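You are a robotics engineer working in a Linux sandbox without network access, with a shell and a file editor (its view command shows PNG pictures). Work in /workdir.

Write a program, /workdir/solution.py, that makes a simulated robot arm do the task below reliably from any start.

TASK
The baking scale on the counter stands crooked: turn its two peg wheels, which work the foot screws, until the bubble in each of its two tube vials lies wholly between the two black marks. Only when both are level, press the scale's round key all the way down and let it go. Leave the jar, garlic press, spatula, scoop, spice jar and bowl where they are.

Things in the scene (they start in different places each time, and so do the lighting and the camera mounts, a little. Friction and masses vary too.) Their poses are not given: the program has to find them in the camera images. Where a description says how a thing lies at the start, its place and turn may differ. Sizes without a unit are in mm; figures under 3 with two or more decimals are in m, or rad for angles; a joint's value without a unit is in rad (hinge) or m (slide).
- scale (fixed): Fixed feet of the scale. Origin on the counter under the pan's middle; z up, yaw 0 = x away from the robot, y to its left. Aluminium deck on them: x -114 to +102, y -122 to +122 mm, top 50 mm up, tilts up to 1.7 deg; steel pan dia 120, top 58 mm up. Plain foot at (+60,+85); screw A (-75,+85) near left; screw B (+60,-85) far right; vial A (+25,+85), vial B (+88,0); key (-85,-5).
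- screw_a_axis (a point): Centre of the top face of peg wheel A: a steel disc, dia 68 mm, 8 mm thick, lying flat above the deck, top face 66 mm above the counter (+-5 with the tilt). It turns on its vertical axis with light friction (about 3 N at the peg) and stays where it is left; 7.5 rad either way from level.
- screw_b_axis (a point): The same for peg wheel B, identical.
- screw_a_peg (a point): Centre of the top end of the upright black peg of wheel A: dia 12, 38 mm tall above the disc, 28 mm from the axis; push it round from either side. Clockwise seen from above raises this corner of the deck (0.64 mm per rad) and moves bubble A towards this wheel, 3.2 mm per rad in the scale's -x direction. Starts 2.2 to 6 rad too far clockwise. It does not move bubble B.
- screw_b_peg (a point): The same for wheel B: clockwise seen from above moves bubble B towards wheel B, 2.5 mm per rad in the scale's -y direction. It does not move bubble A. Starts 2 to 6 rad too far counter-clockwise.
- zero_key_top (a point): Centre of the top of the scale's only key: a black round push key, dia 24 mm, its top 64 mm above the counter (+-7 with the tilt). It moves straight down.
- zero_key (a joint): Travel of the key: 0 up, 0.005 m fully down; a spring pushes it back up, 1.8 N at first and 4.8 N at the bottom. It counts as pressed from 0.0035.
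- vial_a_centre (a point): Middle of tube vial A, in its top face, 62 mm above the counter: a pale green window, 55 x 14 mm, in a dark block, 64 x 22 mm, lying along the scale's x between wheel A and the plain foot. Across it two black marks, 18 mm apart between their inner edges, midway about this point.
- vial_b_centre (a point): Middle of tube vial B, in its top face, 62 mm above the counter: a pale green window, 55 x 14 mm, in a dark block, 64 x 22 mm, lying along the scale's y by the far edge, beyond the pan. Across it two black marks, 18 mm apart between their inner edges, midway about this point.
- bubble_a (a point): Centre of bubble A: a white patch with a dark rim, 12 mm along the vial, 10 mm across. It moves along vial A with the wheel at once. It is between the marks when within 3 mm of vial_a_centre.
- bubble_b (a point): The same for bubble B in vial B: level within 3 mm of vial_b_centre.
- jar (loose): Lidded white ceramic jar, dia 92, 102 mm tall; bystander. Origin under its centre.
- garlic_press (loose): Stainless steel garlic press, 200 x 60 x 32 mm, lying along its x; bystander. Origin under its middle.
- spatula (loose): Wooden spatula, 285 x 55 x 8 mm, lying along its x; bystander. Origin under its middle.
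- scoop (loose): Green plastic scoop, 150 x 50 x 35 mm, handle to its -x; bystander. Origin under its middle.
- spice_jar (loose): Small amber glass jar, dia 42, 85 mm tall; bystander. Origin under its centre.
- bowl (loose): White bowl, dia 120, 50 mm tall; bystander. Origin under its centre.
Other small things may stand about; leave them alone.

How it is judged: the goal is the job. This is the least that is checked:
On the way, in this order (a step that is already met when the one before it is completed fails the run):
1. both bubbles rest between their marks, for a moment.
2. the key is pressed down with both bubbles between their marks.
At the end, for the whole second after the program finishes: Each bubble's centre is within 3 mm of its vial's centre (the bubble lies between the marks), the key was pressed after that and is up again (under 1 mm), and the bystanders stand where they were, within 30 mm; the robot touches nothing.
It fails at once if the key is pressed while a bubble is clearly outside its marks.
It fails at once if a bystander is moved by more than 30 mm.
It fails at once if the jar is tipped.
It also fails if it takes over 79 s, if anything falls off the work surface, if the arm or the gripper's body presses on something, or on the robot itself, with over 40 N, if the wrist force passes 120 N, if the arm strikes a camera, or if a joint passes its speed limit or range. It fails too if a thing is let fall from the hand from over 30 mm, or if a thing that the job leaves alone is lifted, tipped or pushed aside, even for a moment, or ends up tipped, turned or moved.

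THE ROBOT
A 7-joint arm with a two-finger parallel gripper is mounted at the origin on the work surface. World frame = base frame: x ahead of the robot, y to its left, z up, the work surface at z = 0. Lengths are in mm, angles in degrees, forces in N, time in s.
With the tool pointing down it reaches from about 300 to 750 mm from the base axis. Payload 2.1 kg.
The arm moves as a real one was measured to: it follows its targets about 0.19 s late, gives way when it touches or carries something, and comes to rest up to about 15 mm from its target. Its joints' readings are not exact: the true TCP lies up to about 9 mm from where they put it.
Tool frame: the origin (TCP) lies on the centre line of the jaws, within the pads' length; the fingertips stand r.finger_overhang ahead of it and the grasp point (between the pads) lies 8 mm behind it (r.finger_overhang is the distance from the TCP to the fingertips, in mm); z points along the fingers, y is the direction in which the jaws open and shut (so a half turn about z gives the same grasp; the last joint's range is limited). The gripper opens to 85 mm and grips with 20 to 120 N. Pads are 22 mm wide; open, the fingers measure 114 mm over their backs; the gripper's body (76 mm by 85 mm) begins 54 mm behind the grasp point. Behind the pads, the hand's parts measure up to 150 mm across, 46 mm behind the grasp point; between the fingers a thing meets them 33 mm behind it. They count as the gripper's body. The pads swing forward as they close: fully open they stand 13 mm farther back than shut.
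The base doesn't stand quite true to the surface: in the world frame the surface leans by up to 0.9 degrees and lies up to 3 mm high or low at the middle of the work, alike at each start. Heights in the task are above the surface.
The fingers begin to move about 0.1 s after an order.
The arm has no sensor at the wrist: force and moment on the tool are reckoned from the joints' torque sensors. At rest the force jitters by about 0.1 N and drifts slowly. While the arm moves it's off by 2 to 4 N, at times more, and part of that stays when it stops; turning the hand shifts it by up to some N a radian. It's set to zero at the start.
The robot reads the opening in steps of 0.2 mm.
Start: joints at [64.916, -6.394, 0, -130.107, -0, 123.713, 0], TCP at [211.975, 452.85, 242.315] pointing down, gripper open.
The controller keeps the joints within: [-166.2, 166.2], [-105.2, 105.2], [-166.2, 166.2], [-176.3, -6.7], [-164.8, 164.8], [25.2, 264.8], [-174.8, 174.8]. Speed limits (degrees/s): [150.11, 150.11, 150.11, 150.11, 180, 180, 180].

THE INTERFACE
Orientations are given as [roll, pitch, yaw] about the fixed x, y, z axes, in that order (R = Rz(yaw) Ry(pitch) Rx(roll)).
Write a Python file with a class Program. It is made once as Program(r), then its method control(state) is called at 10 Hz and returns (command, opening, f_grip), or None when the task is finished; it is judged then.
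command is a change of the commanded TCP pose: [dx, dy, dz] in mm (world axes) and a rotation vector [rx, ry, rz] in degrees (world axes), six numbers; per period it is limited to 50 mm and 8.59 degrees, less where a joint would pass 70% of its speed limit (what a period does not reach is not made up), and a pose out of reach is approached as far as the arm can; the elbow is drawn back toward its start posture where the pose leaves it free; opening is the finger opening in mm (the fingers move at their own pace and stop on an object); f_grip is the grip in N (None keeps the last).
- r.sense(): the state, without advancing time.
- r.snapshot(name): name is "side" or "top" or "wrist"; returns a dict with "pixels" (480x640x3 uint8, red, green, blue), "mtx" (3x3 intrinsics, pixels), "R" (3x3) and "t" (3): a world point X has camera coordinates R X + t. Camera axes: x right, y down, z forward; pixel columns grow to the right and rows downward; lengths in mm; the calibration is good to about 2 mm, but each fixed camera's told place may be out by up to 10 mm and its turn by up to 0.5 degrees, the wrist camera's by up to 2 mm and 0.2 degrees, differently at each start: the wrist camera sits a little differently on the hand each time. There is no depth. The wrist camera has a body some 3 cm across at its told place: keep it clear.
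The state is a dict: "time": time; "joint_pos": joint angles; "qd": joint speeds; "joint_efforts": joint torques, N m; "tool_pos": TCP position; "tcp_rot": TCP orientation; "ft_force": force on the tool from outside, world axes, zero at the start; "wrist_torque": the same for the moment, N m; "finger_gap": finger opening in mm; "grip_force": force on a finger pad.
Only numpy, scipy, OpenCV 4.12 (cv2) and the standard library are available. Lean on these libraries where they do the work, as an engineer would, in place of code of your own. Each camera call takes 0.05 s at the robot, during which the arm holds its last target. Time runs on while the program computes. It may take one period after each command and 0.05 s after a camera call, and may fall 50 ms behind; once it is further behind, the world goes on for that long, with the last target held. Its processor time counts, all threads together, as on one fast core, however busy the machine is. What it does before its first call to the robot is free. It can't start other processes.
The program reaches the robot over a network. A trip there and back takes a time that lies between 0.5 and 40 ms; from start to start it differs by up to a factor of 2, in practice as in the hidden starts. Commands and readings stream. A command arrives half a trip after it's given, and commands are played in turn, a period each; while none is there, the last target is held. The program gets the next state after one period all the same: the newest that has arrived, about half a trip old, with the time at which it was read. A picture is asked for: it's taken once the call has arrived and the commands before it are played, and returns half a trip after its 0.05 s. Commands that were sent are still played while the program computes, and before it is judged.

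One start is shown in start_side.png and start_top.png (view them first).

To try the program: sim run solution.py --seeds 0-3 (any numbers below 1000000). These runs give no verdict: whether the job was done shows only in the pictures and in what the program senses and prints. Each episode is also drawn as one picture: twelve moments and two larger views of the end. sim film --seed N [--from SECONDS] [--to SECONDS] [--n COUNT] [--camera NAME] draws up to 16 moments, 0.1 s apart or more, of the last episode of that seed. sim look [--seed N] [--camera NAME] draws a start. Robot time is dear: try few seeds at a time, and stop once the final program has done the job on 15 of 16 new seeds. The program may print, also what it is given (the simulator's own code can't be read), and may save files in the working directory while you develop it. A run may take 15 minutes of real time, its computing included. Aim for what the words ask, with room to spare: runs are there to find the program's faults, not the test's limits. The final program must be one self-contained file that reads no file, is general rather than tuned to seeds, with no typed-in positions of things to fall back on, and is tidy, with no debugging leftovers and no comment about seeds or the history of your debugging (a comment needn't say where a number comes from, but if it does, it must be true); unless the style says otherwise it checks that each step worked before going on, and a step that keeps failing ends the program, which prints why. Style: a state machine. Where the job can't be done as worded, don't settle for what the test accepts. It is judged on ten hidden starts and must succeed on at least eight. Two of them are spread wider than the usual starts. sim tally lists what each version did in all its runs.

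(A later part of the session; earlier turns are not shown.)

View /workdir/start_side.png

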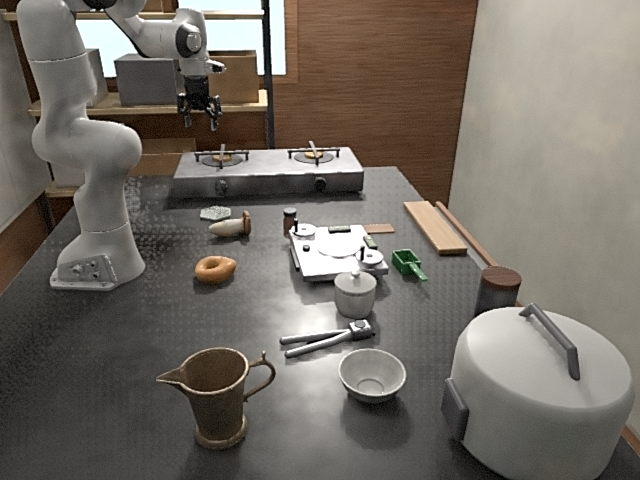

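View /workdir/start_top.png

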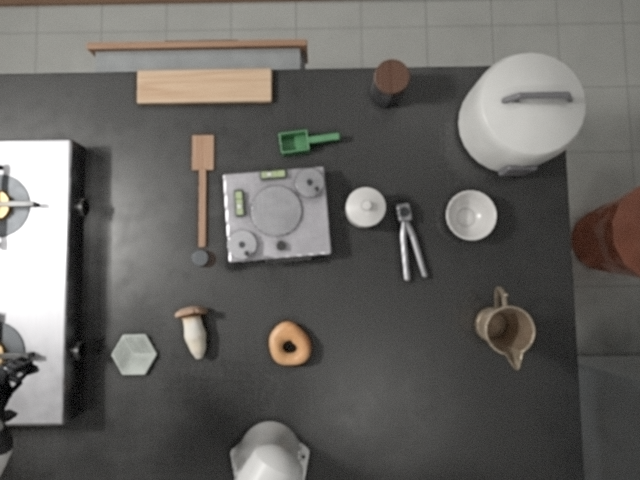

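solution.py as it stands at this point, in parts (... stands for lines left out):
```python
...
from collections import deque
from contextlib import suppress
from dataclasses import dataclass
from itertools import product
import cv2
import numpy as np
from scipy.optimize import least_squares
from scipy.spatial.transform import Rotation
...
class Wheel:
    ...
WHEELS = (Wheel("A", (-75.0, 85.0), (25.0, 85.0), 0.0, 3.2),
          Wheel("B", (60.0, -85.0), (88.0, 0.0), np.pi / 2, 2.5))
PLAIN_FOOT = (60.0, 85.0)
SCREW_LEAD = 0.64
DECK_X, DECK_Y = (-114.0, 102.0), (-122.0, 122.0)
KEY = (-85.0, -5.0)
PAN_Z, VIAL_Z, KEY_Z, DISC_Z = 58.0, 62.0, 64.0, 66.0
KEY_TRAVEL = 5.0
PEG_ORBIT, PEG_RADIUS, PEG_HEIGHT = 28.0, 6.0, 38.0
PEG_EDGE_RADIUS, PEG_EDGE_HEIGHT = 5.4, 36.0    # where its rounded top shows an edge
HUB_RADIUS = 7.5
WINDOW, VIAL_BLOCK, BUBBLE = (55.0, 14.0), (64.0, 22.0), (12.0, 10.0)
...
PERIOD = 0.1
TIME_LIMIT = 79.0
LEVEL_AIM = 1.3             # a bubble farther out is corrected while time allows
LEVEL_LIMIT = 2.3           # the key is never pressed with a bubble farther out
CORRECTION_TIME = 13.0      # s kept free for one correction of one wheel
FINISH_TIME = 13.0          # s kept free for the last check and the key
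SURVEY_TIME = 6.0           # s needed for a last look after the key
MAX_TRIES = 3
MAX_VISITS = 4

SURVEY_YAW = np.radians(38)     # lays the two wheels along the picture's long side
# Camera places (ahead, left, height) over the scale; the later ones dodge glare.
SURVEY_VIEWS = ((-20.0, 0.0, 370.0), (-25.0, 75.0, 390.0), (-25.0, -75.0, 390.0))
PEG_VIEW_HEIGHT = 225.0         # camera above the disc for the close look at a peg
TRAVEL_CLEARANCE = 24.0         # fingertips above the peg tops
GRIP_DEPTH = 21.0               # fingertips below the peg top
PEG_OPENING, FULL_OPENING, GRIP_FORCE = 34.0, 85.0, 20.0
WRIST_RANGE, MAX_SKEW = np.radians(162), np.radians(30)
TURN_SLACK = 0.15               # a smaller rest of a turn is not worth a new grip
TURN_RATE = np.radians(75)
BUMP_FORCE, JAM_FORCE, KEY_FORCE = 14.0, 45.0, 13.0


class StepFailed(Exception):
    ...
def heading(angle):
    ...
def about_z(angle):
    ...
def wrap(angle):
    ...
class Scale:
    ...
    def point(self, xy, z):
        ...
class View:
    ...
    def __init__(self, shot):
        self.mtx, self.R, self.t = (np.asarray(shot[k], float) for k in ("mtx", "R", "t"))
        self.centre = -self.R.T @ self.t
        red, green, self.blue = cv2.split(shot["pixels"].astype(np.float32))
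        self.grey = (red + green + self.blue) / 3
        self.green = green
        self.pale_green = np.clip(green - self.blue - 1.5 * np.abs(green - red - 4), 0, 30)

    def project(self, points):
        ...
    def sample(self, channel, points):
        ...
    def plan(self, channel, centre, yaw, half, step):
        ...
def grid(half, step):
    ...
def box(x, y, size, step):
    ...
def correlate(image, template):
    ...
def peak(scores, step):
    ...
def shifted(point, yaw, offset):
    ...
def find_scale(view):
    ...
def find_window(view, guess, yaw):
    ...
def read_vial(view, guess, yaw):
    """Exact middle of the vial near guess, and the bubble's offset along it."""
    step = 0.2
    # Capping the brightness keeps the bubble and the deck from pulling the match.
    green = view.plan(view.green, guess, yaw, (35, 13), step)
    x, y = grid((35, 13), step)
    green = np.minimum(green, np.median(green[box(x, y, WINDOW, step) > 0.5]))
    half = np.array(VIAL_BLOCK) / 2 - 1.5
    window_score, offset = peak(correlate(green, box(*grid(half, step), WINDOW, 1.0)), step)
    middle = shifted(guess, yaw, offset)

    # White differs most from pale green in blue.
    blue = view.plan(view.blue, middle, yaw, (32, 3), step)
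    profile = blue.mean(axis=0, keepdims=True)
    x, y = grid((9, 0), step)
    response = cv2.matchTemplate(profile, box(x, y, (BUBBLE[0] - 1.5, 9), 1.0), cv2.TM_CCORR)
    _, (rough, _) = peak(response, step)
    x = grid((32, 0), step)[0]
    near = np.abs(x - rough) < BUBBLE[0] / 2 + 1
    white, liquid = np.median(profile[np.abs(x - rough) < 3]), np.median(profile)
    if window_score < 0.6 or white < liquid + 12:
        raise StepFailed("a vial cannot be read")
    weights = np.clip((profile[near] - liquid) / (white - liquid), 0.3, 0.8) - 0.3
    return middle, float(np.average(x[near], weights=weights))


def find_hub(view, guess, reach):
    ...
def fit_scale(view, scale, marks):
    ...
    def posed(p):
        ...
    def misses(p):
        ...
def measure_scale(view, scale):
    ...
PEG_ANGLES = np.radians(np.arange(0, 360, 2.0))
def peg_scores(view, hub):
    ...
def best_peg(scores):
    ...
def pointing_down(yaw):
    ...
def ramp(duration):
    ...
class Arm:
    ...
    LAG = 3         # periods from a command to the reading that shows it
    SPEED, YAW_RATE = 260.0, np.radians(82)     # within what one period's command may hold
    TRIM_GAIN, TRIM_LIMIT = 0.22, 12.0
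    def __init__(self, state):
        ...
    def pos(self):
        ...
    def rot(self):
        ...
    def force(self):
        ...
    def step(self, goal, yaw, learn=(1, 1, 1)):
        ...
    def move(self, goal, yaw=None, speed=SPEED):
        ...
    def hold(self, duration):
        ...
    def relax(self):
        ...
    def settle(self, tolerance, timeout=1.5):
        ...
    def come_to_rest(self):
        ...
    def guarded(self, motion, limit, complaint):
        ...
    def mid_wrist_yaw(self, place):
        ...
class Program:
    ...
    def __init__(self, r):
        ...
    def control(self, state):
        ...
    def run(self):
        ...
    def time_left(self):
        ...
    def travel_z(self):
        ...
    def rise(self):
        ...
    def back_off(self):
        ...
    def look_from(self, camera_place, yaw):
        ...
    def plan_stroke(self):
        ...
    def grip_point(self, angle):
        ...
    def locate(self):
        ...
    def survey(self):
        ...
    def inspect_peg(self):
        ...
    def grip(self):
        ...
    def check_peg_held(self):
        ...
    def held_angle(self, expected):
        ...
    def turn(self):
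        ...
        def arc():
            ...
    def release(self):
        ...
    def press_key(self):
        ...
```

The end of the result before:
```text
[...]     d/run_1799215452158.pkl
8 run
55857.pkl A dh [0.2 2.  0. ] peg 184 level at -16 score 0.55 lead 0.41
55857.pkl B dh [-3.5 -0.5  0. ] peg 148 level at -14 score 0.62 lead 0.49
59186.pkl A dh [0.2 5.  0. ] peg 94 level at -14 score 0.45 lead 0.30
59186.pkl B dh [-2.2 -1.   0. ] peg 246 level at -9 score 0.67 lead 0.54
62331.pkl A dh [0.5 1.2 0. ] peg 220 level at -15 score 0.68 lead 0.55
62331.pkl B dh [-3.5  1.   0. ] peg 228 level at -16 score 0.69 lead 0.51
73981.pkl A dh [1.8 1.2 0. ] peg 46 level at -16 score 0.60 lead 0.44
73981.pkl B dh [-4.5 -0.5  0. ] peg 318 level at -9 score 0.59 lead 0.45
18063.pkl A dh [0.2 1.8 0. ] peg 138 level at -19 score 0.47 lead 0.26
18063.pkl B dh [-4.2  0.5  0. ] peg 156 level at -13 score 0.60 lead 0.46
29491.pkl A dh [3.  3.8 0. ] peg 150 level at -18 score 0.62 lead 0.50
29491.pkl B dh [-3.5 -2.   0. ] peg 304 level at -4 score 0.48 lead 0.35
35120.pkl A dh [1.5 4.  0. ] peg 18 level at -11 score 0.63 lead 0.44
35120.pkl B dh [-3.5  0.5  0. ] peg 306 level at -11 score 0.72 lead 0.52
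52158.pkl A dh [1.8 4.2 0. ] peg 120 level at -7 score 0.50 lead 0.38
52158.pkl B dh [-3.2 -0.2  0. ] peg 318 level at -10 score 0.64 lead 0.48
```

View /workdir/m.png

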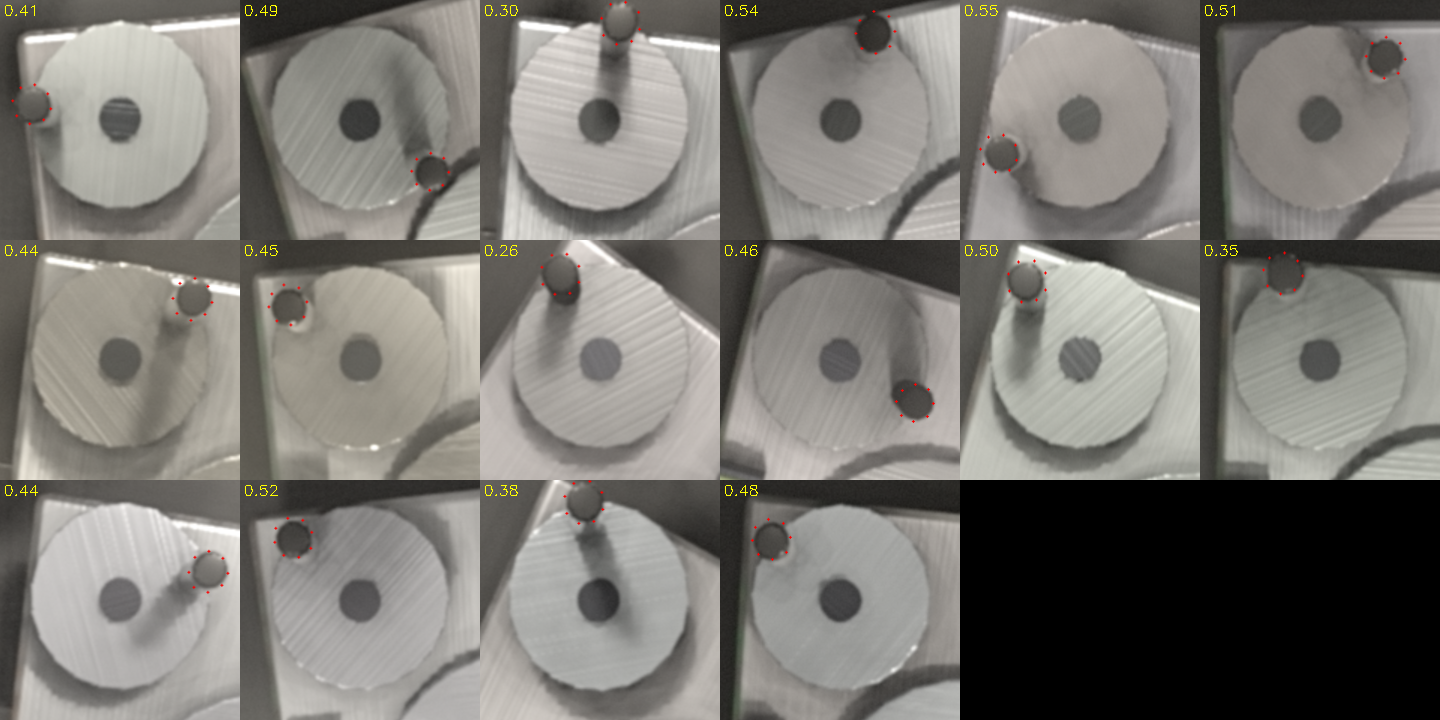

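```bash
cd /workdir; cat > v.py <<'E'
from solution import *
import pickle,glob,sys
T=[]
for f in sorted(glob.glob('d/run*'))[-int(sys.argv[1]):]:
    log,sh=pickle.load(open(f,'rb')); n,im,cur,hub,w,sc=sh[-1]; v=View(im)
    s=measure_scale(v,Scale(sc[0],sc[1],{})); 
    T.append(np.vstack([v.plan(im['pixels'],s.point(w.vial,62),s.yaw+w.vial_yaw,(38,15),.2) for w in WHEELS]))
    top=Scale(sc[0],sc[1],{}).point(KEY,64)[2]+11
    K=np.array([[top-st['tool_pos'][2],st['ft_force'][2]] for c,st,*_ in log if c=='press_key']); i=K[:,0].argmax(); K=K[:i+1]; K=K[K[:,0]>-8]
    f0=np.median(K[K[:,0]<-3,1]); 
    print('stop depth %.1f'%K[-1,0],'depth at +1.5N %.1f  +3N %.1f +8N %.1f'%tuple(K[np.where(K[:,1]-f0<x)[0][-1]+1,0] for x in (1.5,3,8)),'Fmax %.1f'%(K[:,1].max()-f0),'max q7 %.0f'%max(abs(st['joint_pos'][6]) for c,st,*_ in log),
     'max r at release %.1f'%max(np.hypot(*(st['tool_pos']-h)[:2]) for c,st,g,t,h in log if c in('release','turn')))
T+=[T[0]*0]*(-len(T)%4)
cv2.imwrite('m.png',np.vstack([np.hstack(T[i:i+4]) for i in range(0,len(T),4)])[...,::-1])
E
python3 v.py 8
cat dev.py - > inj.py <<'E'
_bp=best_peg; _n=[0]
def best_peg(s):
    a,l=_bp(s); _n[0]+=1
    return (a+0.75,1.0) if _n[0]==1 else (a,l)
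_ms=measure_scale; _m=[0]
def measure_scale(v,s):
    _m[0]+=1
    if _m[0]==1: raise StepFailed('injected')
    r=_ms(v,s)
    if _m[0]==3: r.bubbles[WHEELS[1]]-=3.0
    return r
E
sim run inj.py --seeds 22 | grep -v drawn; ls pics | tail -12
```

View /workdir/m.png

```bash
cd /workdir; sed -n '/^class Program/,$p' solution.py
```

```text
stop depth 5.0 depth at +1.5N 0.4  +3N 3.2 +8N 4.8 Fmax 14.0 max q7 159 max r at release 31.5
stop depth 3.0 depth at +1.5N -2.2  +3N 1.0 +8N 2.8 Fmax 13.4 max q7 159 max r at release 32.9
stop depth 3.7 depth at +1.5N 0.8  +3N 2.5 +8N 3.4 Fmax 14.6 max q7 158 max r at release 31.6
stop depth 4.3 depth at +1.5N -0.9  +3N 1.2 +8N 4.0 Fmax 14.9 max q7 164 max r at release 34.8
stop depth 5.3 depth at +1.5N 3.5  +3N 4.4 +8N 5.1 Fmax 12.8 max q7 153 max r at release 29.1
stop depth 4.3 depth at +1.5N 0.6  +3N 3.8 +8N 4.1 Fmax 13.5 max q7 159 max r at release 34.4
stop depth 5.7 depth at +1.5N 1.5  +3N 2.7 +8N 5.4 Fmax 14.2 max q7 162 max r at release 34.1
stop depth 3.5 depth at +1.5N 2.1  +3N 3.2 +8N 3.3 Fmax 14.6 max q7 161 max r at release 33.4
seed 22: ran (66.09 s, 0.07 s of it while the program computed)
  peaks (forces smoothed over 0.04 s; joint_speed as a share of its limit): {'wrist_N': 15.79, 'joint_speed': 0.48}
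  printed:
      locate 0.0-0.1 dF 0.0 gap 85.5 yawerr -0 q7 -0 peg 0 rem 0.00
    survey: injected
    Bubbles off centre: A -11.7 mm, B +5.5 mm
      survey 5.2-6.5 dF 1.9 gap 85.1 yawerr 0 q7 -46 peg 0 rem 0.00
      inspect_peg 6.5-9.1 dF 3.4 gap 33.9 yawerr 0 q7 83 peg 193 rem 3.66
    grip: the peg is not between the fingers
    Bubbles off centre: A -12.0 mm, B +2.5 mm
      survey 15.8-19.3 dF 3.9 gap 85.1 yawerr -1 q7 -47 peg 193 rem 3.66
      inspect_peg 19.3-21.9 dF 3.9 gap 33.9 yawerr 1 q7 85 peg 146 rem 3.76
      grip 21.9-26.9 dF 3.8 gap 11.0 yawerr -1 q7 57 peg 146 rem 3.76
      turn 26.9-31.4 dF 7.2 gap 11.0 yawerr -1 q7 -158 peg 367 rem -0.10
      inspect_peg 32.9-34.8 dF 2.3 gap 33.9 yawerr 1 q7 -86 peg 136 rem -0.99
      grip 34.8-40.1 dF 2.9 gap 11.0 yawerr -1 q7 -136 peg 136 rem -0.99
      turn 40.1-42.5 dF 5.6 gap 11.0 yawerr 0 q7 -83 peg 81 rem -0.04
    Bubbles off centre: A -0.3 mm, B +3.0 mm
      survey 44.0-45.7 dF 2.2 gap 85.1 yawerr 0 q7 -48 peg 81 rem -0.04
      inspect_peg 45.7-47.2 dF 3.2 gap 33.9 yawerr -1 q7 -81 peg 82 rem -1.18
      grip 47.2-50.8 dF 4.1 gap 11.0 yawerr -0 q7 -82 peg 82 rem -1.18
      turn 50.8-52.7 dF 8.1 gap 11.0 yawerr 1 q7 -21 peg 16 rem -0.03
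    Bubbles off centre: A -0.2 mm, B +0.1 mm
      survey 54.2-56.0 dF 2.6 gap 85.1 yawerr -1 q7 -46 peg 16 rem -0.03
      press_key 56.0-63.2 dF 16.9 gap 0.0 yawerr -0 q7 -57 peg 16 rem -0.03
    Bubbles off centre: A -0.2 mm, B +0.0 mm
    Done: both bubbles level, key pressed and let go.
      survey 63.2-64.7 dF 2.6 gap 85.1 yawerr 1 q7 -48 peg 16 rem -0.03
    d/run_1799215566264.pkl
1 run
look_17.png
look_18.png
look_19.png
look_2.png
look_20.png
look_3.png
look_4.png
look_5.png
look_6.png
look_7.png
look_8.png
look_9.png
```

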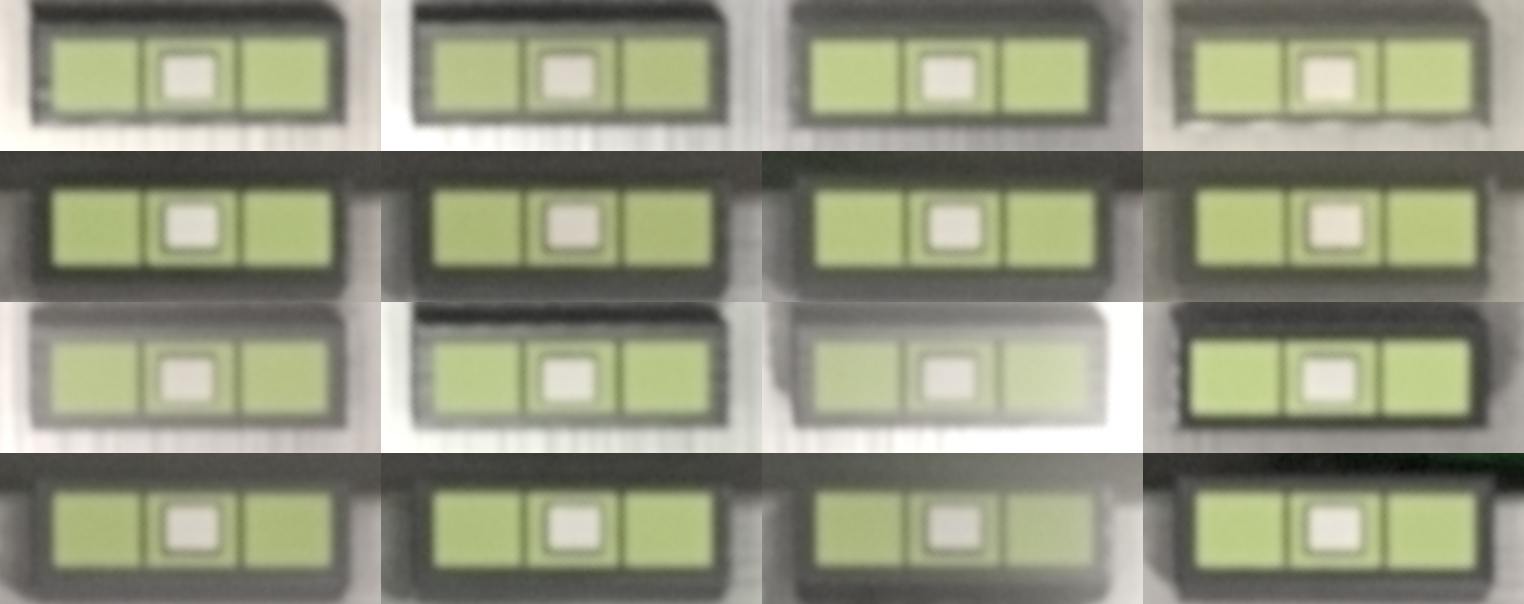

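```text
class Program:
    """Each state is a generator of commands that returns the next state.

    locate -> survey -> (inspect_peg -> grip -> turn -> release)* -> survey -> press_key -> survey

    A state whose check fails leads to back_off and on to a fresh survey.
    """

    def __init__(self, r):
        self.r = r
        self.arm = Arm(r.sense())
        self.commands = self.run()
        self.failures = {}
        self.visits = {w: 0 for w in WHEELS}
        self.camera_in_tool = None
        self.scale = None
        self.to_level = []          # wheels still to be turned; the first is in hand
        self.hub = None
        self.peg_angle = 0.0
        self.remaining = 0.0        # turn still owed to the wheel in hand
        self.stroke = 0.0           # the part of it to be made with the present grip
        self.regrip = False         # whether the wrist's range cut that stroke short
        self.key_pressed = False    # since the last turn of a wheel

    def control(self, state):
        self.arm.state = state
        return next(self.commands, None)

    def run(self):
        state = self.locate
        while state is not None:
            try:
                state = yield from state()
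            except StepFailed as failure:
                name = state.__name__
                self.failures[name] = self.failures.get(name, 0) + 1
                print(f"{name}: {failure}")
                yield from self.back_off()
                if self.failures[name] >= MAX_TRIES:
                    print(f"Giving up: {name} failed {MAX_TRIES} times, last because {failure}.")
                    return
                state = self.survey if self.scale else self.locate

    # Helpers

    @property
    def time_left(self):
        return TIME_LIMIT - self.arm.state["time"]

    @property
    def travel_z(self):
        tops = [self.scale.point(w.axis, DISC_Z + PEG_HEIGHT)[2] for w in WHEELS]
        return max(tops) + TRAVEL_CLEARANCE + self.r.finger_overhang

    def rise(self):
        if self.arm.goal[2] < self.travel_z:
            yield from self.arm.move(np.array([*self.arm.goal[:2], self.travel_z]), speed=150.0)

    def back_off(self):
        yield from self.arm.relax()
        if self.arm.state["finger_gap"] > PEG_RADIUS / 2:
            self.arm.opening = max(self.arm.opening, PEG_OPENING)
        yield from self.arm.hold(0.4)
        if self.scale is not None:
            yield from self.rise()
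        yield from self.arm.hold(0.3)

    def look_from(self, camera_place, yaw):
        yield from self.arm.move(camera_place - pointing_down(yaw).apply(self.camera_in_tool), yaw)
        yield from self.arm.come_to_rest()
        return View(self.r.snapshot("wrist"))

    def plan_stroke(self):
        """Hand yaw for gripping the peg, and the turn that the wrist's range allows from there.

        The jaws lie along the peg's path, where the fingers reach out least, or
        somewhat askew if that saves taking a new grip.
        """
        middle = self.arm.mid_wrist_yaw(self.hub)
        way = np.sign(self.remaining)
        sure_stroke = 2 * (WRIST_RANGE + MAX_SKEW) - np.pi
        options = []
        for half_turns, skew in product(range(-4, 5), np.linspace(-MAX_SKEW, MAX_SKEW, 13)):
            yaw = wrap(self.peg_angle) + half_turns * np.pi + skew
            if abs(yaw - middle) <= WRIST_RANGE:
                turn = min(abs(self.remaining), WRIST_RANGE - way * (yaw - middle))
                regrips = np.ceil((abs(self.remaining) - turn - TURN_SLACK) / sure_stroke)
                cost = abs(yaw - self.arm.yaw) + 2 * abs(skew) + 5 * (abs(self.remaining) - turn) * (regrips < 1)
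                options.append((regrips, cost, yaw, way * turn))
        return min(options)[2:]

    def grip_point(self, angle):
        lift = PEG_HEIGHT - GRIP_DEPTH + self.r.finger_overhang
        return self.hub + PEG_ORBIT * heading(angle) + [0.0, 0.0, lift]

    # States

    def locate(self):
        yield from self.arm.hold(PERIOD)
        wrist = View(self.r.snapshot("wrist"))
        self.camera_in_tool = self.arm.rot.inv().apply(wrist.centre - self.arm.pos)
        self.scale = find_scale(View(self.r.snapshot("top")))
        return self.survey

    def survey(self):
        """Measure the scale and the bubbles, and decide what is left to do."""
        ahead, left, height = SURVEY_VIEWS[self.failures.get("survey", 0)]
        yaw = self.scale.yaw + SURVEY_YAW
        self.arm.opening = FULL_OPENING
        view = yield from self.look_from(shifted(self.scale.origin + [0, 0, height], yaw, (ahead, left)), yaw)
        self.scale = measure_scale(view, self.scale)
        offsets = {w: abs(b) for w, b in self.scale.bubbles.items()}
        print("Bubbles off centre:", ", ".join(f"{w.name} {b:+.1f} mm" for w, b in self.scale.bubbles.items()))

        self.to_level = [w for w in WHEELS if offsets[w] > LEVEL_LIMIT]
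        if self.key_pressed and not self.to_level:
            print("Done: both bubbles level, key pressed and let go.")
            return None
        for w in WHEELS:
            time_needed = FINISH_TIME + CORRECTION_TIME * (len(self.to_level) + 1)
            if LEVEL_AIM < offsets[w] <= LEVEL_LIMIT and self.time_left > time_needed and self.visits[w] < 2:
                self.to_level.append(w)
        return self.inspect_peg if self.to_level else self.press_key

    def inspect_peg(self):
        """Look straight down on the next wheel to fix its axis and its peg."""
        wheel = self.to_level[0]
        self.visits[wheel] += 1
        if self.visits[wheel] > MAX_VISITS or self.time_left < CORRECTION_TIME:
            print(f"Giving up: no tries or no time left to level bubble {wheel.name}; key not pressed.")
            yield from self.arm.come_to_rest()
            return None
        self.remaining = -self.scale.bubbles[wheel] / wheel.gain
        self.hub = self.scale.point(wheel.axis, DISC_Z)
        self.arm.opening = PEG_OPENING
        wound_back = self.arm.mid_wrist_yaw(self.hub) - np.sign(self.remaining) * np.pi / 2

        # After a failure the camera stands aside, to change the glare and the shadows.
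        retries = self.failures.get("inspect_peg", 0) + self.failures.get("grip", 0)
        aside = min(retries, 1) * 35.0 * heading(2.5 * retries)
        above = np.array([0.0, 0.0, PEG_VIEW_HEIGHT])
        view = yield from self.look_from(self.hub + aside + above, wound_back)
        self.hub = find_hub(view, self.hub, 11.0)
        scores = peg_scores(view, self.hub)
        self.peg_angle, lead = best_peg(scores)
        if lead < 0.25:
            view = yield from self.look_from(self.hub + PEG_ORBIT * heading(self.peg_angle) + above, wound_back)
            self.peg_angle, lead = best_peg(scores + peg_scores(view, find_hub(view, self.hub, 7.0)))
        if lead < 0.15:
            raise StepFailed(f"peg {wheel.name} cannot be made out")
        return self.grip

    def grip(self):
        arm = self.arm
        yaw, self.stroke = self.plan_stroke()
        target = self.grip_point(self.peg_angle)
        yield from arm.move(np.array([*target[:2], self.travel_z]), yaw)
        yield from arm.settle(2.5)
        yield from arm.guarded(arm.move(target, speed=70.0), BUMP_FORCE, "the fingers came down on something")
        yield from arm.guarded(arm.settle(2.0), BUMP_FORCE, "the fingers came down on something")
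        arm.opening = 0.0
        yield from arm.hold(0.6)
        self.check_peg_held()
        return self.turn

    def check_peg_held(self):
        if abs(self.arm.state["finger_gap"] - 2 * PEG_RADIUS) > 4:
            raise StepFailed("the peg is not between the fingers")

    def held_angle(self, expected):
        offset = self.arm.pos - self.hub
        return expected + wrap(np.arctan2(offset[1], offset[0]) - expected)

    def turn(self):
        """Carry the peg round.  The wheel guides the hand; a lead along the path makes up for friction."""
        arm = self.arm
        start, start_yaw = self.peg_angle, arm.yaw
        arm.trim = np.zeros(3)

        def arc():
            turns = [*ramp(abs(self.stroke) / TURN_RATE + 0.4) * self.stroke, *[self.stroke] * 12]
            due = deque([0.0] * arm.LAG, maxlen=arm.LAG)
            lead = 0.0
            for turn in turns:
                behind = PEG_ORBIT * (start + due[0] - self.held_angle(start + due[0]))
                if due[0] == self.stroke and abs(behind) < 1.0:
                    return
                lead = np.clip(lead + arm.TRIM_GAIN * behind, -arm.TRIM_LIMIT, arm.TRIM_LIMIT)
                due.append(turn)
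                goal = self.grip_point(start + turn) + lead * heading(start + turn + np.pi / 2)
                yield arm.step(goal, start_yaw + turn, learn=(0, 0, 0))
                self.check_peg_held()

        self.key_pressed = False
        yield from arm.guarded(arc(), JAM_FORCE, "the wheel does not give way")
        self.peg_angle = self.held_angle(start + self.stroke)
        if abs(self.peg_angle - start - self.stroke) > 0.5:
            raise StepFailed("the wheel did not follow")
        self.regrip = abs(self.remaining - self.stroke) > TURN_SLACK
        self.remaining -= self.peg_angle - start
        return self.release

    def release(self):
        yield from self.arm.relax()
        self.arm.opening = PEG_OPENING
        yield from self.arm.hold(0.4)
        if self.arm.state["finger_gap"] < 2 * PEG_RADIUS + 8:
            raise StepFailed("the fingers do not open")
        yield from self.rise()
        if self.regrip:
            return self.grip
        self.to_level.pop(0)
        return self.inspect_peg if self.to_level else self.survey

    def press_key(self):
        """Push with shut fingers until the key stands on its stop, well past the spring's force."""
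        arm = self.arm
        top = self.scale.point(KEY, KEY_Z) + [0.0, 0.0, self.r.finger_overhang]
        arm.opening = 0.0
        yield from arm.move(np.array([*top[:2], self.travel_z]))
        yield from arm.move(top + [0.0, 0.0, 12.0], speed=120.0)
        yield from arm.settle(1.5)
        before = arm.force[2]
        while arm.force[2] - before < KEY_FORCE:
            if arm.pos[2] < top[2] - KEY_TRAVEL - 6 or arm.goal[2] < top[2] - 45:
                raise StepFailed("the key's stop is not felt")
            yield arm.step(arm.goal - [0.0, 0.0, 1.5], arm.yaw, learn=(1, 1, 0))
        yield from arm.hold(0.4)
        if top[2] - arm.pos[2] < 1.0:
            raise StepFailed("the fingers stopped before the key was down")
        self.key_pressed = True
        yield from arm.relax()
        yield from self.rise()
        if self.time_left > SURVEY_TIME:
            return self.survey
        yield from arm.come_to_rest()
        print("Done: key pressed and let go; no time for a last look at the bubbles.")
        return None
```

```bash
cd /workdir; cp solution.py old.py; python3 - <<'E'
exec(open('ed.py').read())
between("    # White differs most","    if window_score <",'''    # The bubble is the least green stretch of the window; its edges are sharpest in blue.
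    half = (WINDOW[0] / 2, 3)
    x = grid(half, step)[0][0]
    blue, green = (view.plan(c, middle, yaw, half, step).mean(axis=0) for c in (view.blue, view.green))
    _, (rough, _) = peak(cv2.matchTemplate((blue - green)[None], np.ones((1, 51), np.float32), cv2.TM_CCORR), step)
    away = np.abs(x - rough)
    near = away < BUBBLE[0] / 2 + 1
    white, liquid = np.median(blue[away < 3]), np.median(blue[~near & (away < 16)])
''')
rep("np.clip((profile[near]","np.clip((blue[near]")
rep('''    _, (rough, _) = peak(cv2.matchTemplate((blue - green)[None], np.ones((1, 51), np.float32), cv2.TM_CCORR), step)
''','''    core = np.ones(round((BUBBLE[0] - 2) / step) + 1)
    _, (rough, _) = peak(np.convolve(blue - green, core, "valid")[None], step)
''')
rep("< 1.0:\n            raise StepFailed(\"the fingers stopped before the key was down\")","< 0.0:\n            raise StepFailed(\"the fingers stopped above the key\")")
rep("if top[2] - arm.pos[2] < 0.0:","if arm.pos[2] > top[2]:")
rep('''                if self.failures[name] >= MAX_TRIES:
                    print(f"Giving up: {name} failed {MAX_TRIES} times, last because {failure}.")
''','''                if self.failures[name] >= MAX_TRIES or self.time_left < RETRY_TIME:
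                    print(f"Giving up: no tries or no time left for {name}, which failed because {failure}.")
''')
rep("MAX_TRIES = 3","RETRY_TIME = 11.0           # s needed for anything to be worth trying again\nMAX_TRIES = 3")
rep('''        red, green, self.blue = cv2.split(shot["pixels"].astype(np.float32))
        self.grey = (red + green + self.blue) / 3
        self.green = green
''','''        red, green, blue = cv2.split(shot["pixels"].astype(np.float32))
        self.green, self.blue, self.grey = green, blue, (red + green + blue) / 3
''')
rep("green - self.blue - 1.5","green - blue - 1.5")
rep("PEG_OPENING, FULL","PEG_OPENING, FULL") 
save()
E
python3 - <<'E'
import old,solution as new,pickle,glob,numpy as np
np.set_printoptions(precision=1,suppress=True,linewidth=250)
d=[]
fs=sorted(glob.glob('d/run*'))
for f in fs:
    log,sh=pickle.load(open(f,'rb'))
    for n,im,cur,hub,w,sc in sh:
        if cur=='survey':
            r=[list(m.measure_scale(m.View(im),m.Scale(sc[0],sc[1],{})).bubbles.values()) for m in (old,new)]
            d.append(np.subtract(*r))
print(len(d),'max diff',np.abs(d).max())
for f in (fs[-5],fs[-2],fs[-7]):
    log,sh=pickle.load(open(f,'rb')); sc=sh[-1][5]; top=new.Scale(sc[0],sc[1],{}).point(new.KEY,64)[2]+11
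    K=np.array([[top-st['tool_pos'][2],st['ft_force'][2],top-g[2]] for c,st,g,*_ in log if c=='press_key']); K=K[:K[:,0].argmax()]; K=K[K[:,0]>-9]
    print(K.T)
E
```

```text
67 max diff 0.05261764319681379
[[-8.3 -6.7 -5.1 -3.6 -2.1 -0.7  0.6  1.3  1.9  2.6  3.5  4.4  5.   5.   5.   5.1  5.1  5.2  5.2  5.3  5.3  5.3  5.3  5.3]
 [ 0.7  0.8  1.7  1.4  0.8  0.8  1.6  2.4  2.5  2.8  3.8  4.5  8.2  8.   8.2  8.8 10.  11.1 12.2 13.1 14.1 14.2 14.2 14.2]
 [-3.1 -1.6 -0.1  1.4  2.9  4.4  5.9  7.4  8.9 10.4 11.9 13.4 14.9 16.4 17.9 19.4 20.9 22.4 23.9 23.9 23.9 23.9 23.9  5.3]]
[[-8.5 -6.9 -5.3 -3.7 -2.2 -1.1 -0.3  0.4  1.2  2.1  3.   3.2  3.2  3.2  3.3  3.3  3.4  3.4  3.5  3.5  3.5]
 [ 0.1  0.5  1.2  1.3  0.9  2.1  2.5  2.7  2.7  3.7  4.1  8.3  8.3  8.2  9.7 10.8 12.  13.3 14.5 15.8 15.8]
 [-3.1 -1.6 -0.1  1.4  2.9  4.4  5.9  7.4  8.9 10.4 11.9 13.4 14.9 16.4 17.9 19.4 20.9 22.4 22.4 22.4 22.4]]
[[-8.2 -6.6 -5.1 -3.6 -2.1 -1.  -0.4  0.1  0.8  1.6  2.5  3.3  3.3  3.4  3.4  3.4  3.5  3.5  3.6  3.6  3.6  3.7  3.7  3.7  3.7]
 [ 1.8  1.6  1.   1.2  1.2  1.8  2.2  2.3  3.2  4.1  4.6  7.4  8.1  8.3  8.5  9.8 10.8 11.8 12.8 13.8 14.7 15.5 15.6 15.7 15.8]
 [-3.  -1.5 -0.   1.5  3.   4.5  6.   7.5  9.  10.5 12.  13.5 15.  16.5 18.  19.5 21.  22.5 24.  25.5 25.5 25.5 25.5 25.5  3.7]]
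```

```bash
cd /workdir; python3 -m pyflakes solution.py 2>/dev/null; sim run solution.py --seeds 2000-2007 > r1.txt; grep -v -e printed -e drawn r1.txt | sed 's/(forces smoothed.*limit)//'
```

```text
seed 2000: ran (50.05 s, 0.07 s of it while the program computed)
  peaks : {'wrist_N': 15.91, 'joint_speed': 0.5}
    Bubbles off centre: A -8.7 mm, B +14.5 mm
    Bubbles off centre: A -0.1 mm, B -0.2 mm
    Bubbles off centre: A -0.1 mm, B -0.2 mm
    Done: both bubbles level, key pressed and let go.
seed 2001: ran (42.01 s, 0.08 s of it while the program computed)
  peaks : {'wrist_N': 14.53, 'joint_speed': 0.46}
    Bubbles off centre: A -16.4 mm, B +7.7 mm
    Bubbles off centre: A -0.6 mm, B +0.1 mm
    Bubbles off centre: A -0.7 mm, B +0.1 mm
    Done: both bubbles level, key pressed and let go.
seed 2002: ran (47.65 s, 0.09 s of it while the program computed)
  peaks : {'wrist_N': 15.67, 'joint_speed': 0.49}
    Bubbles off centre: A -8.5 mm, B +12.8 mm
    Bubbles off centre: A -0.1 mm, B +0.1 mm
    Bubbles off centre: A -0.1 mm, B +0.0 mm
    Done: both bubbles level, key pressed and let go.
seed 2003: ran (45.09 s, 0.07 s of it while the program computed)
  peaks : {'wrist_N': 15.49, 'joint_speed': 0.46}
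    Bubbles off centre: A -18.0 mm, B +14.1 mm
    Bubbles off centre: A -0.6 mm, B +0.6 mm
    Bubbles off centre: A -0.6 mm, B +0.4 mm
    Done: both bubbles level, key pressed and let go.
seed 2004: ran (50.4 s, 0.07 s of it while the program computed)
  peaks : {'wrist_N': 16.29, 'joint_speed': 0.48}
    Bubbles off centre: A -13.1 mm, B +14.9 mm
    Bubbles off centre: A -0.3 mm, B -0.1 mm
    Bubbles off centre: A -0.2 mm, B -0.2 mm
    Done: both bubbles level, key pressed and let go.
seed 2005: ran (43.19 s, 0.07 s of it while the program computed)
  peaks : {'wrist_N': 15.01, 'joint_speed': 0.46}
    Bubbles off centre: A -6.6 mm, B +9.4 mm
    Bubbles off centre: A +0.1 mm, B +0.1 mm
    Bubbles off centre: A +0.2 mm, B +0.3 mm
    Done: both bubbles level, key pressed and let go.
seed 2006: ran (36.53 s, 0.05 s of it while the program computed)
  peaks : {'wrist_N': 14.78, 'joint_speed': 0.44}
    Bubbles off centre: A -10.1 mm, B +6.1 mm
    Bubbles off centre: A -0.2 mm, B -0.1 mm
    Bubbles off centre: A -0.3 mm, B -0.2 mm
    Done: both bubbles level, key pressed and let go.
seed 2007: ran (44.85 s, 0.06 s of it while the program computed)
  peaks : {'wrist_N': 15.46, 'joint_speed': 0.44}
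    Bubbles off centre: A -9.9 mm, B +9.4 mm
    Bubbles off centre: A -0.3 mm, B -0.1 mm
    Bubbles off centre: A -0.1 mm, B -0.1 mm
    Done: both bubbles level, key pressed and let go.
8 run
```

```bash
cd /workdir; sim run solution.py --seeds 2008-2015 > r2.txt; grep -v -e printed -e drawn r2.txt | sed 's/(forces smoothed.*limit)//'
cat > b.py <<'E'
import re,subprocess,cv2,numpy as np
T=[]
for s,p in re.findall(r'seed (\d+) drawn, picture: (\S+)',open('r1.txt').read()+open('r2.txt').read()):
    a=cv2.imread(subprocess.run(['sim','look','--seed',s,'--camera','top'],capture_output=True,text=True).stdout.split()[-1])
    e=cv2.imread(p)[675:,600:]; a=cv2.resize(a,e.shape[1::-1],interpolation=cv2.INTER_AREA)
    g=lambda i:cv2.cvtColor(i,cv2.COLOR_BGR2GRAY)
    T.append(np.dstack([g(a),g(a),g(e)])[40:380,70:520])
cv2.imwrite('m.png',np.vstack([np.hstack(T[i:i+4]) for i in range(0,16,4)]))
E
python3 b.py; sim tally
```

View /workdir/m.png

```text
seed 2008: ran (39.28 s, 0.05 s of it while the program computed)
  peaks : {'wrist_N': 14.1, 'joint_speed': 0.43}
    Bubbles off centre: A -10.8 mm, B +8.0 mm
    Bubbles off centre: A -0.3 mm, B -0.2 mm
    Bubbles off centre: A -0.2 mm, B -0.1 mm
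    Done: both bubbles level, key pressed and let go.
seed 2009: ran (51.06 s, 0.07 s of it while the program computed)
  peaks : {'wrist_N': 15.36, 'joint_speed': 0.47}
    Bubbles off centre: A -10.2 mm, B +13.5 mm
    Bubbles off centre: A -0.3 mm, B +0.3 mm
    Bubbles off centre: A -0.3 mm, B +0.3 mm
    Done: both bubbles level, key pressed and let go.
seed 2010: ran (46.34 s, 0.06 s of it while the program computed)
  peaks : {'wrist_N': 14.98, 'joint_speed': 0.44}
    Bubbles off centre: A -16.1 mm, B +8.8 mm
    Bubbles off centre: A -0.3 mm, B -0.0 mm
    Bubbles off centre: A -0.3 mm, B +0.0 mm
    Done: both bubbles level, key pressed and let go.
seed 2011: ran (46.55 s, 0.06 s of it while the program computed)
  peaks : {'wrist_N': 14.11, 'joint_speed': 0.45}
    Bubbles off centre: A -14.4 mm, B +11.6 mm
    Bubbles off centre: A -0.5 mm, B +0.4 mm
    Bubbles off centre: A -0.4 mm, B +0.3 mm
    Done: both bubbles level, key pressed and let go.
seed 2012: ran (46.18 s, 0.07 s of it while the program computed)
  peaks : {'wrist_N': 14.92, 'joint_speed': 0.5}
    Bubbles off centre: A -16.4 mm, B +7.7 mm
    Bubbles off centre: A -0.6 mm, B -0.1 mm
    Bubbles off centre: A -0.6 mm, B -0.0 mm
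    Done: both bubbles level, key pressed and let go.
seed 2013: ran (43.93 s, 0.06 s of it while the program computed)
  peaks : {'wrist_N': 14.61, 'joint_speed': 0.47}
    Bubbles off centre: A -16.2 mm, B +9.9 mm
    Bubbles off centre: A -0.5 mm, B +0.2 mm
    Bubbles off centre: A -0.5 mm, B +0.2 mm
    Done: both bubbles level, key pressed and let go.
seed 2014: ran (39.88 s, 0.06 s of it while the program computed)
  peaks : {'wrist_N': 14.59, 'joint_speed': 0.47}
    Bubbles off centre: A -15.9 mm, B +5.7 mm
    Bubbles off centre: A -0.5 mm, B -0.0 mm
    Bubbles off centre: A -0.5 mm, B -0.1 mm
    Done: both bubbles level, key pressed and let go.
seed 2015: ran (43.48 s, 0.05 s of it while the program computed)
  peaks : {'wrist_N': 15.22, 'joint_speed': 0.5}
    Bubbles off centre: A -8.1 mm, B +14.0 mm
    Bubbles off centre: A -0.2 mm, B +0.4 mm
    Bubbles off centre: A -0.0 mm, B +0.3 mm
    Done: both bubbles level, key pressed and let go.
8 run
version 1, probe.py: 2 runs, on seeds 0-1; peak wrist force 1 N, highest fall 0 mm, largest shift of a thing to be left alone 0 mm
version 2, col.py: 8 runs, on seeds 0-1,5,9,13,15-17; peak wrist force 1 N, highest fall 0 mm, largest shift of a thing to be left alone 0 mm
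version 3, dev.py: 2 runs, on seeds 0-1; peak wrist force 18 N, highest fall 0 mm, largest shift of a thing to be left alone 0 mm
version 4, dev.py: 4 runs, on seeds 5,13,15-16; peak wrist force 18 N, highest fall 0 mm, largest shift of a thing to be left alone 0 mm
version 5, dev.py: 6 runs, on seeds 16-17,20-23; peak wrist force 15 N, highest fall 0 mm, largest shift of a thing to be left alone 0 mm
version 6, dev.py: 8 runs, on seeds 100-107; peak wrist force 18 N, highest fall 0 mm, largest shift of a thing to be left alone 0 mm
version 7, inj.py: 1 runs, on seeds 22; peak wrist force 16 N, highest fall 0 mm, largest shift of a thing to be left alone 0 mm
version 8, solution.py as it stands: 16 runs, on seeds 2000-2015; peak wrist force 16 N, highest fall 0 mm, largest shift of a thing to be left alone 0 mm
```

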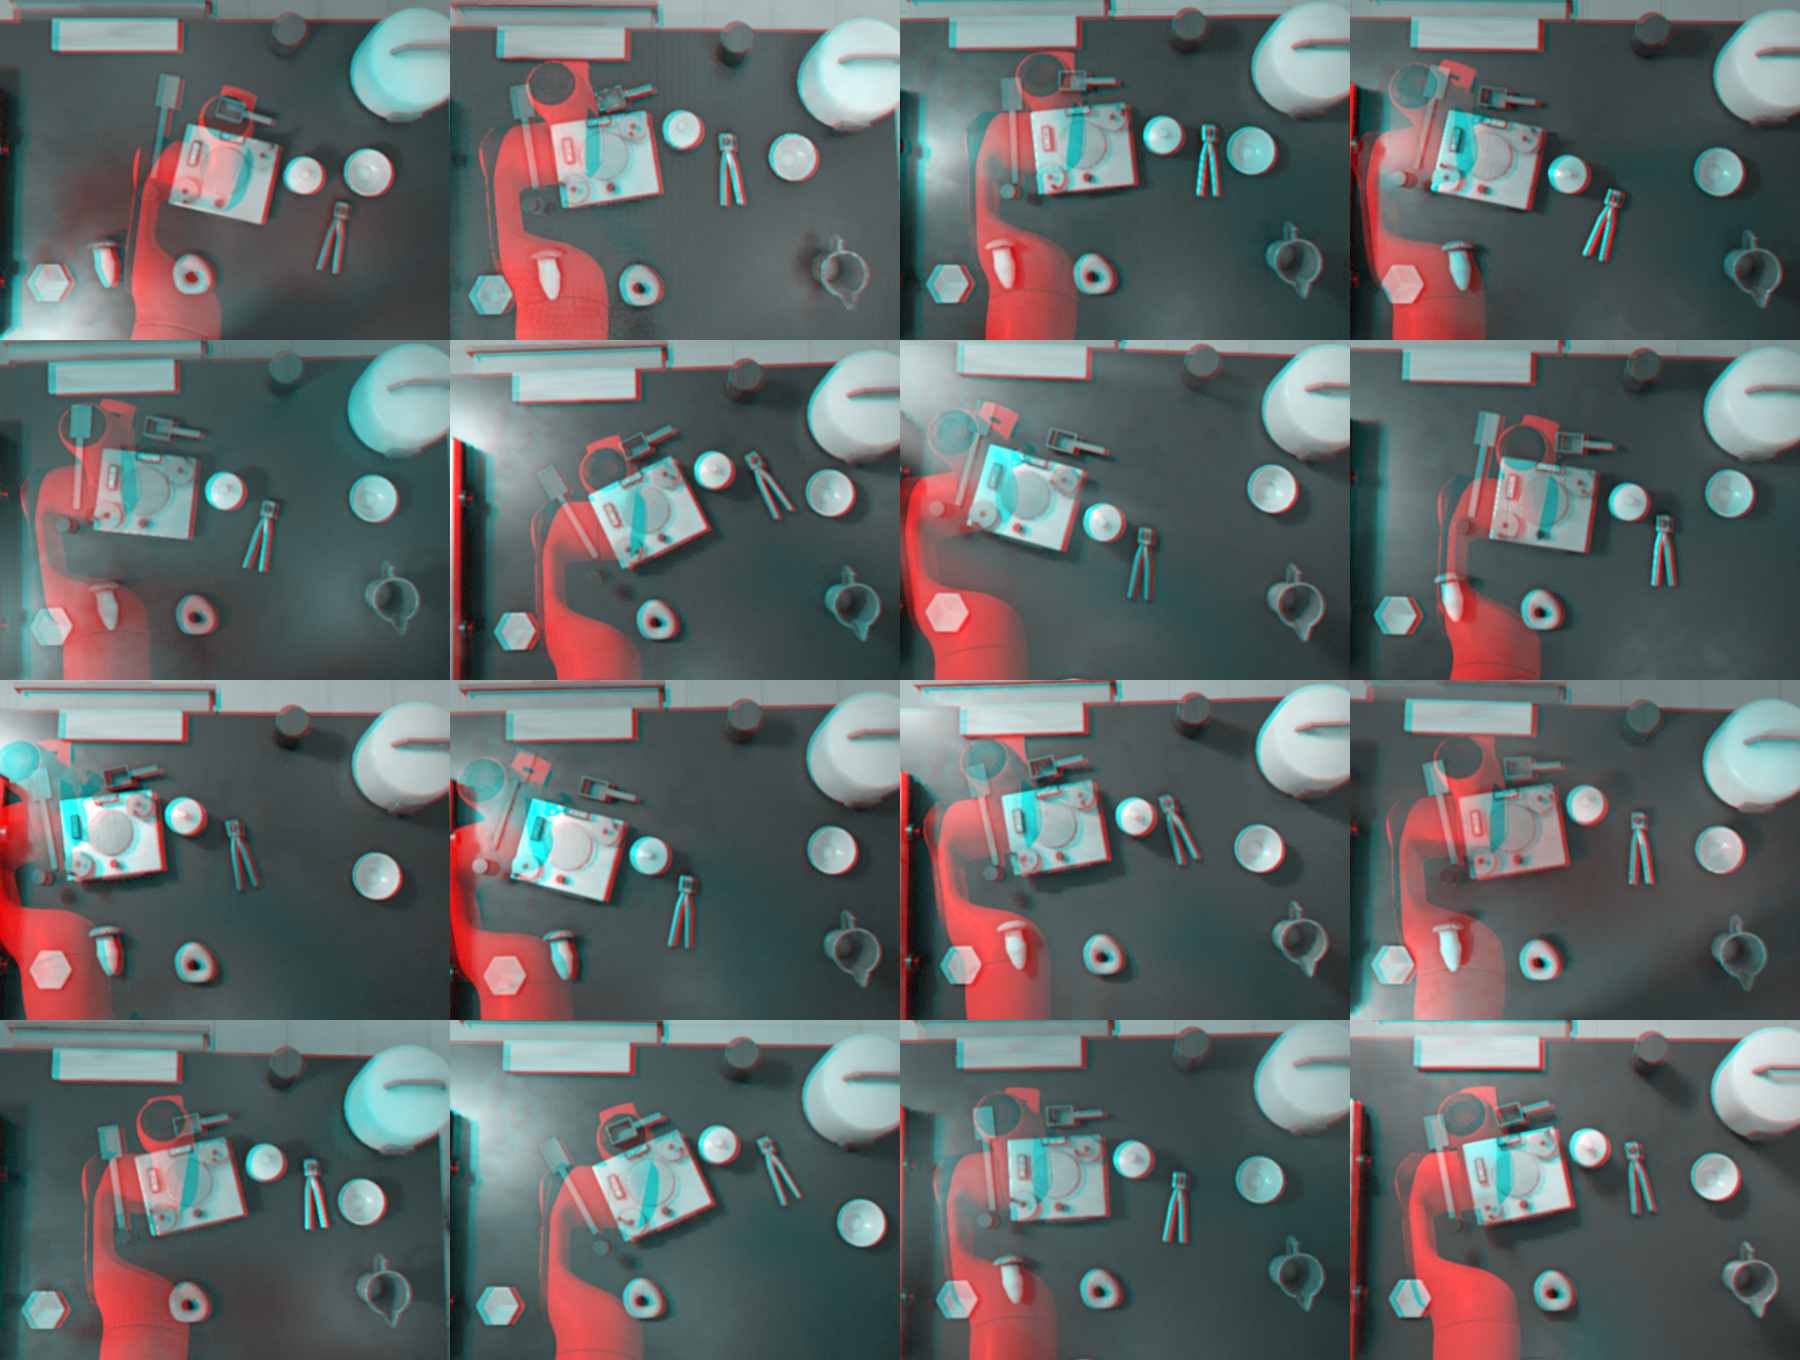

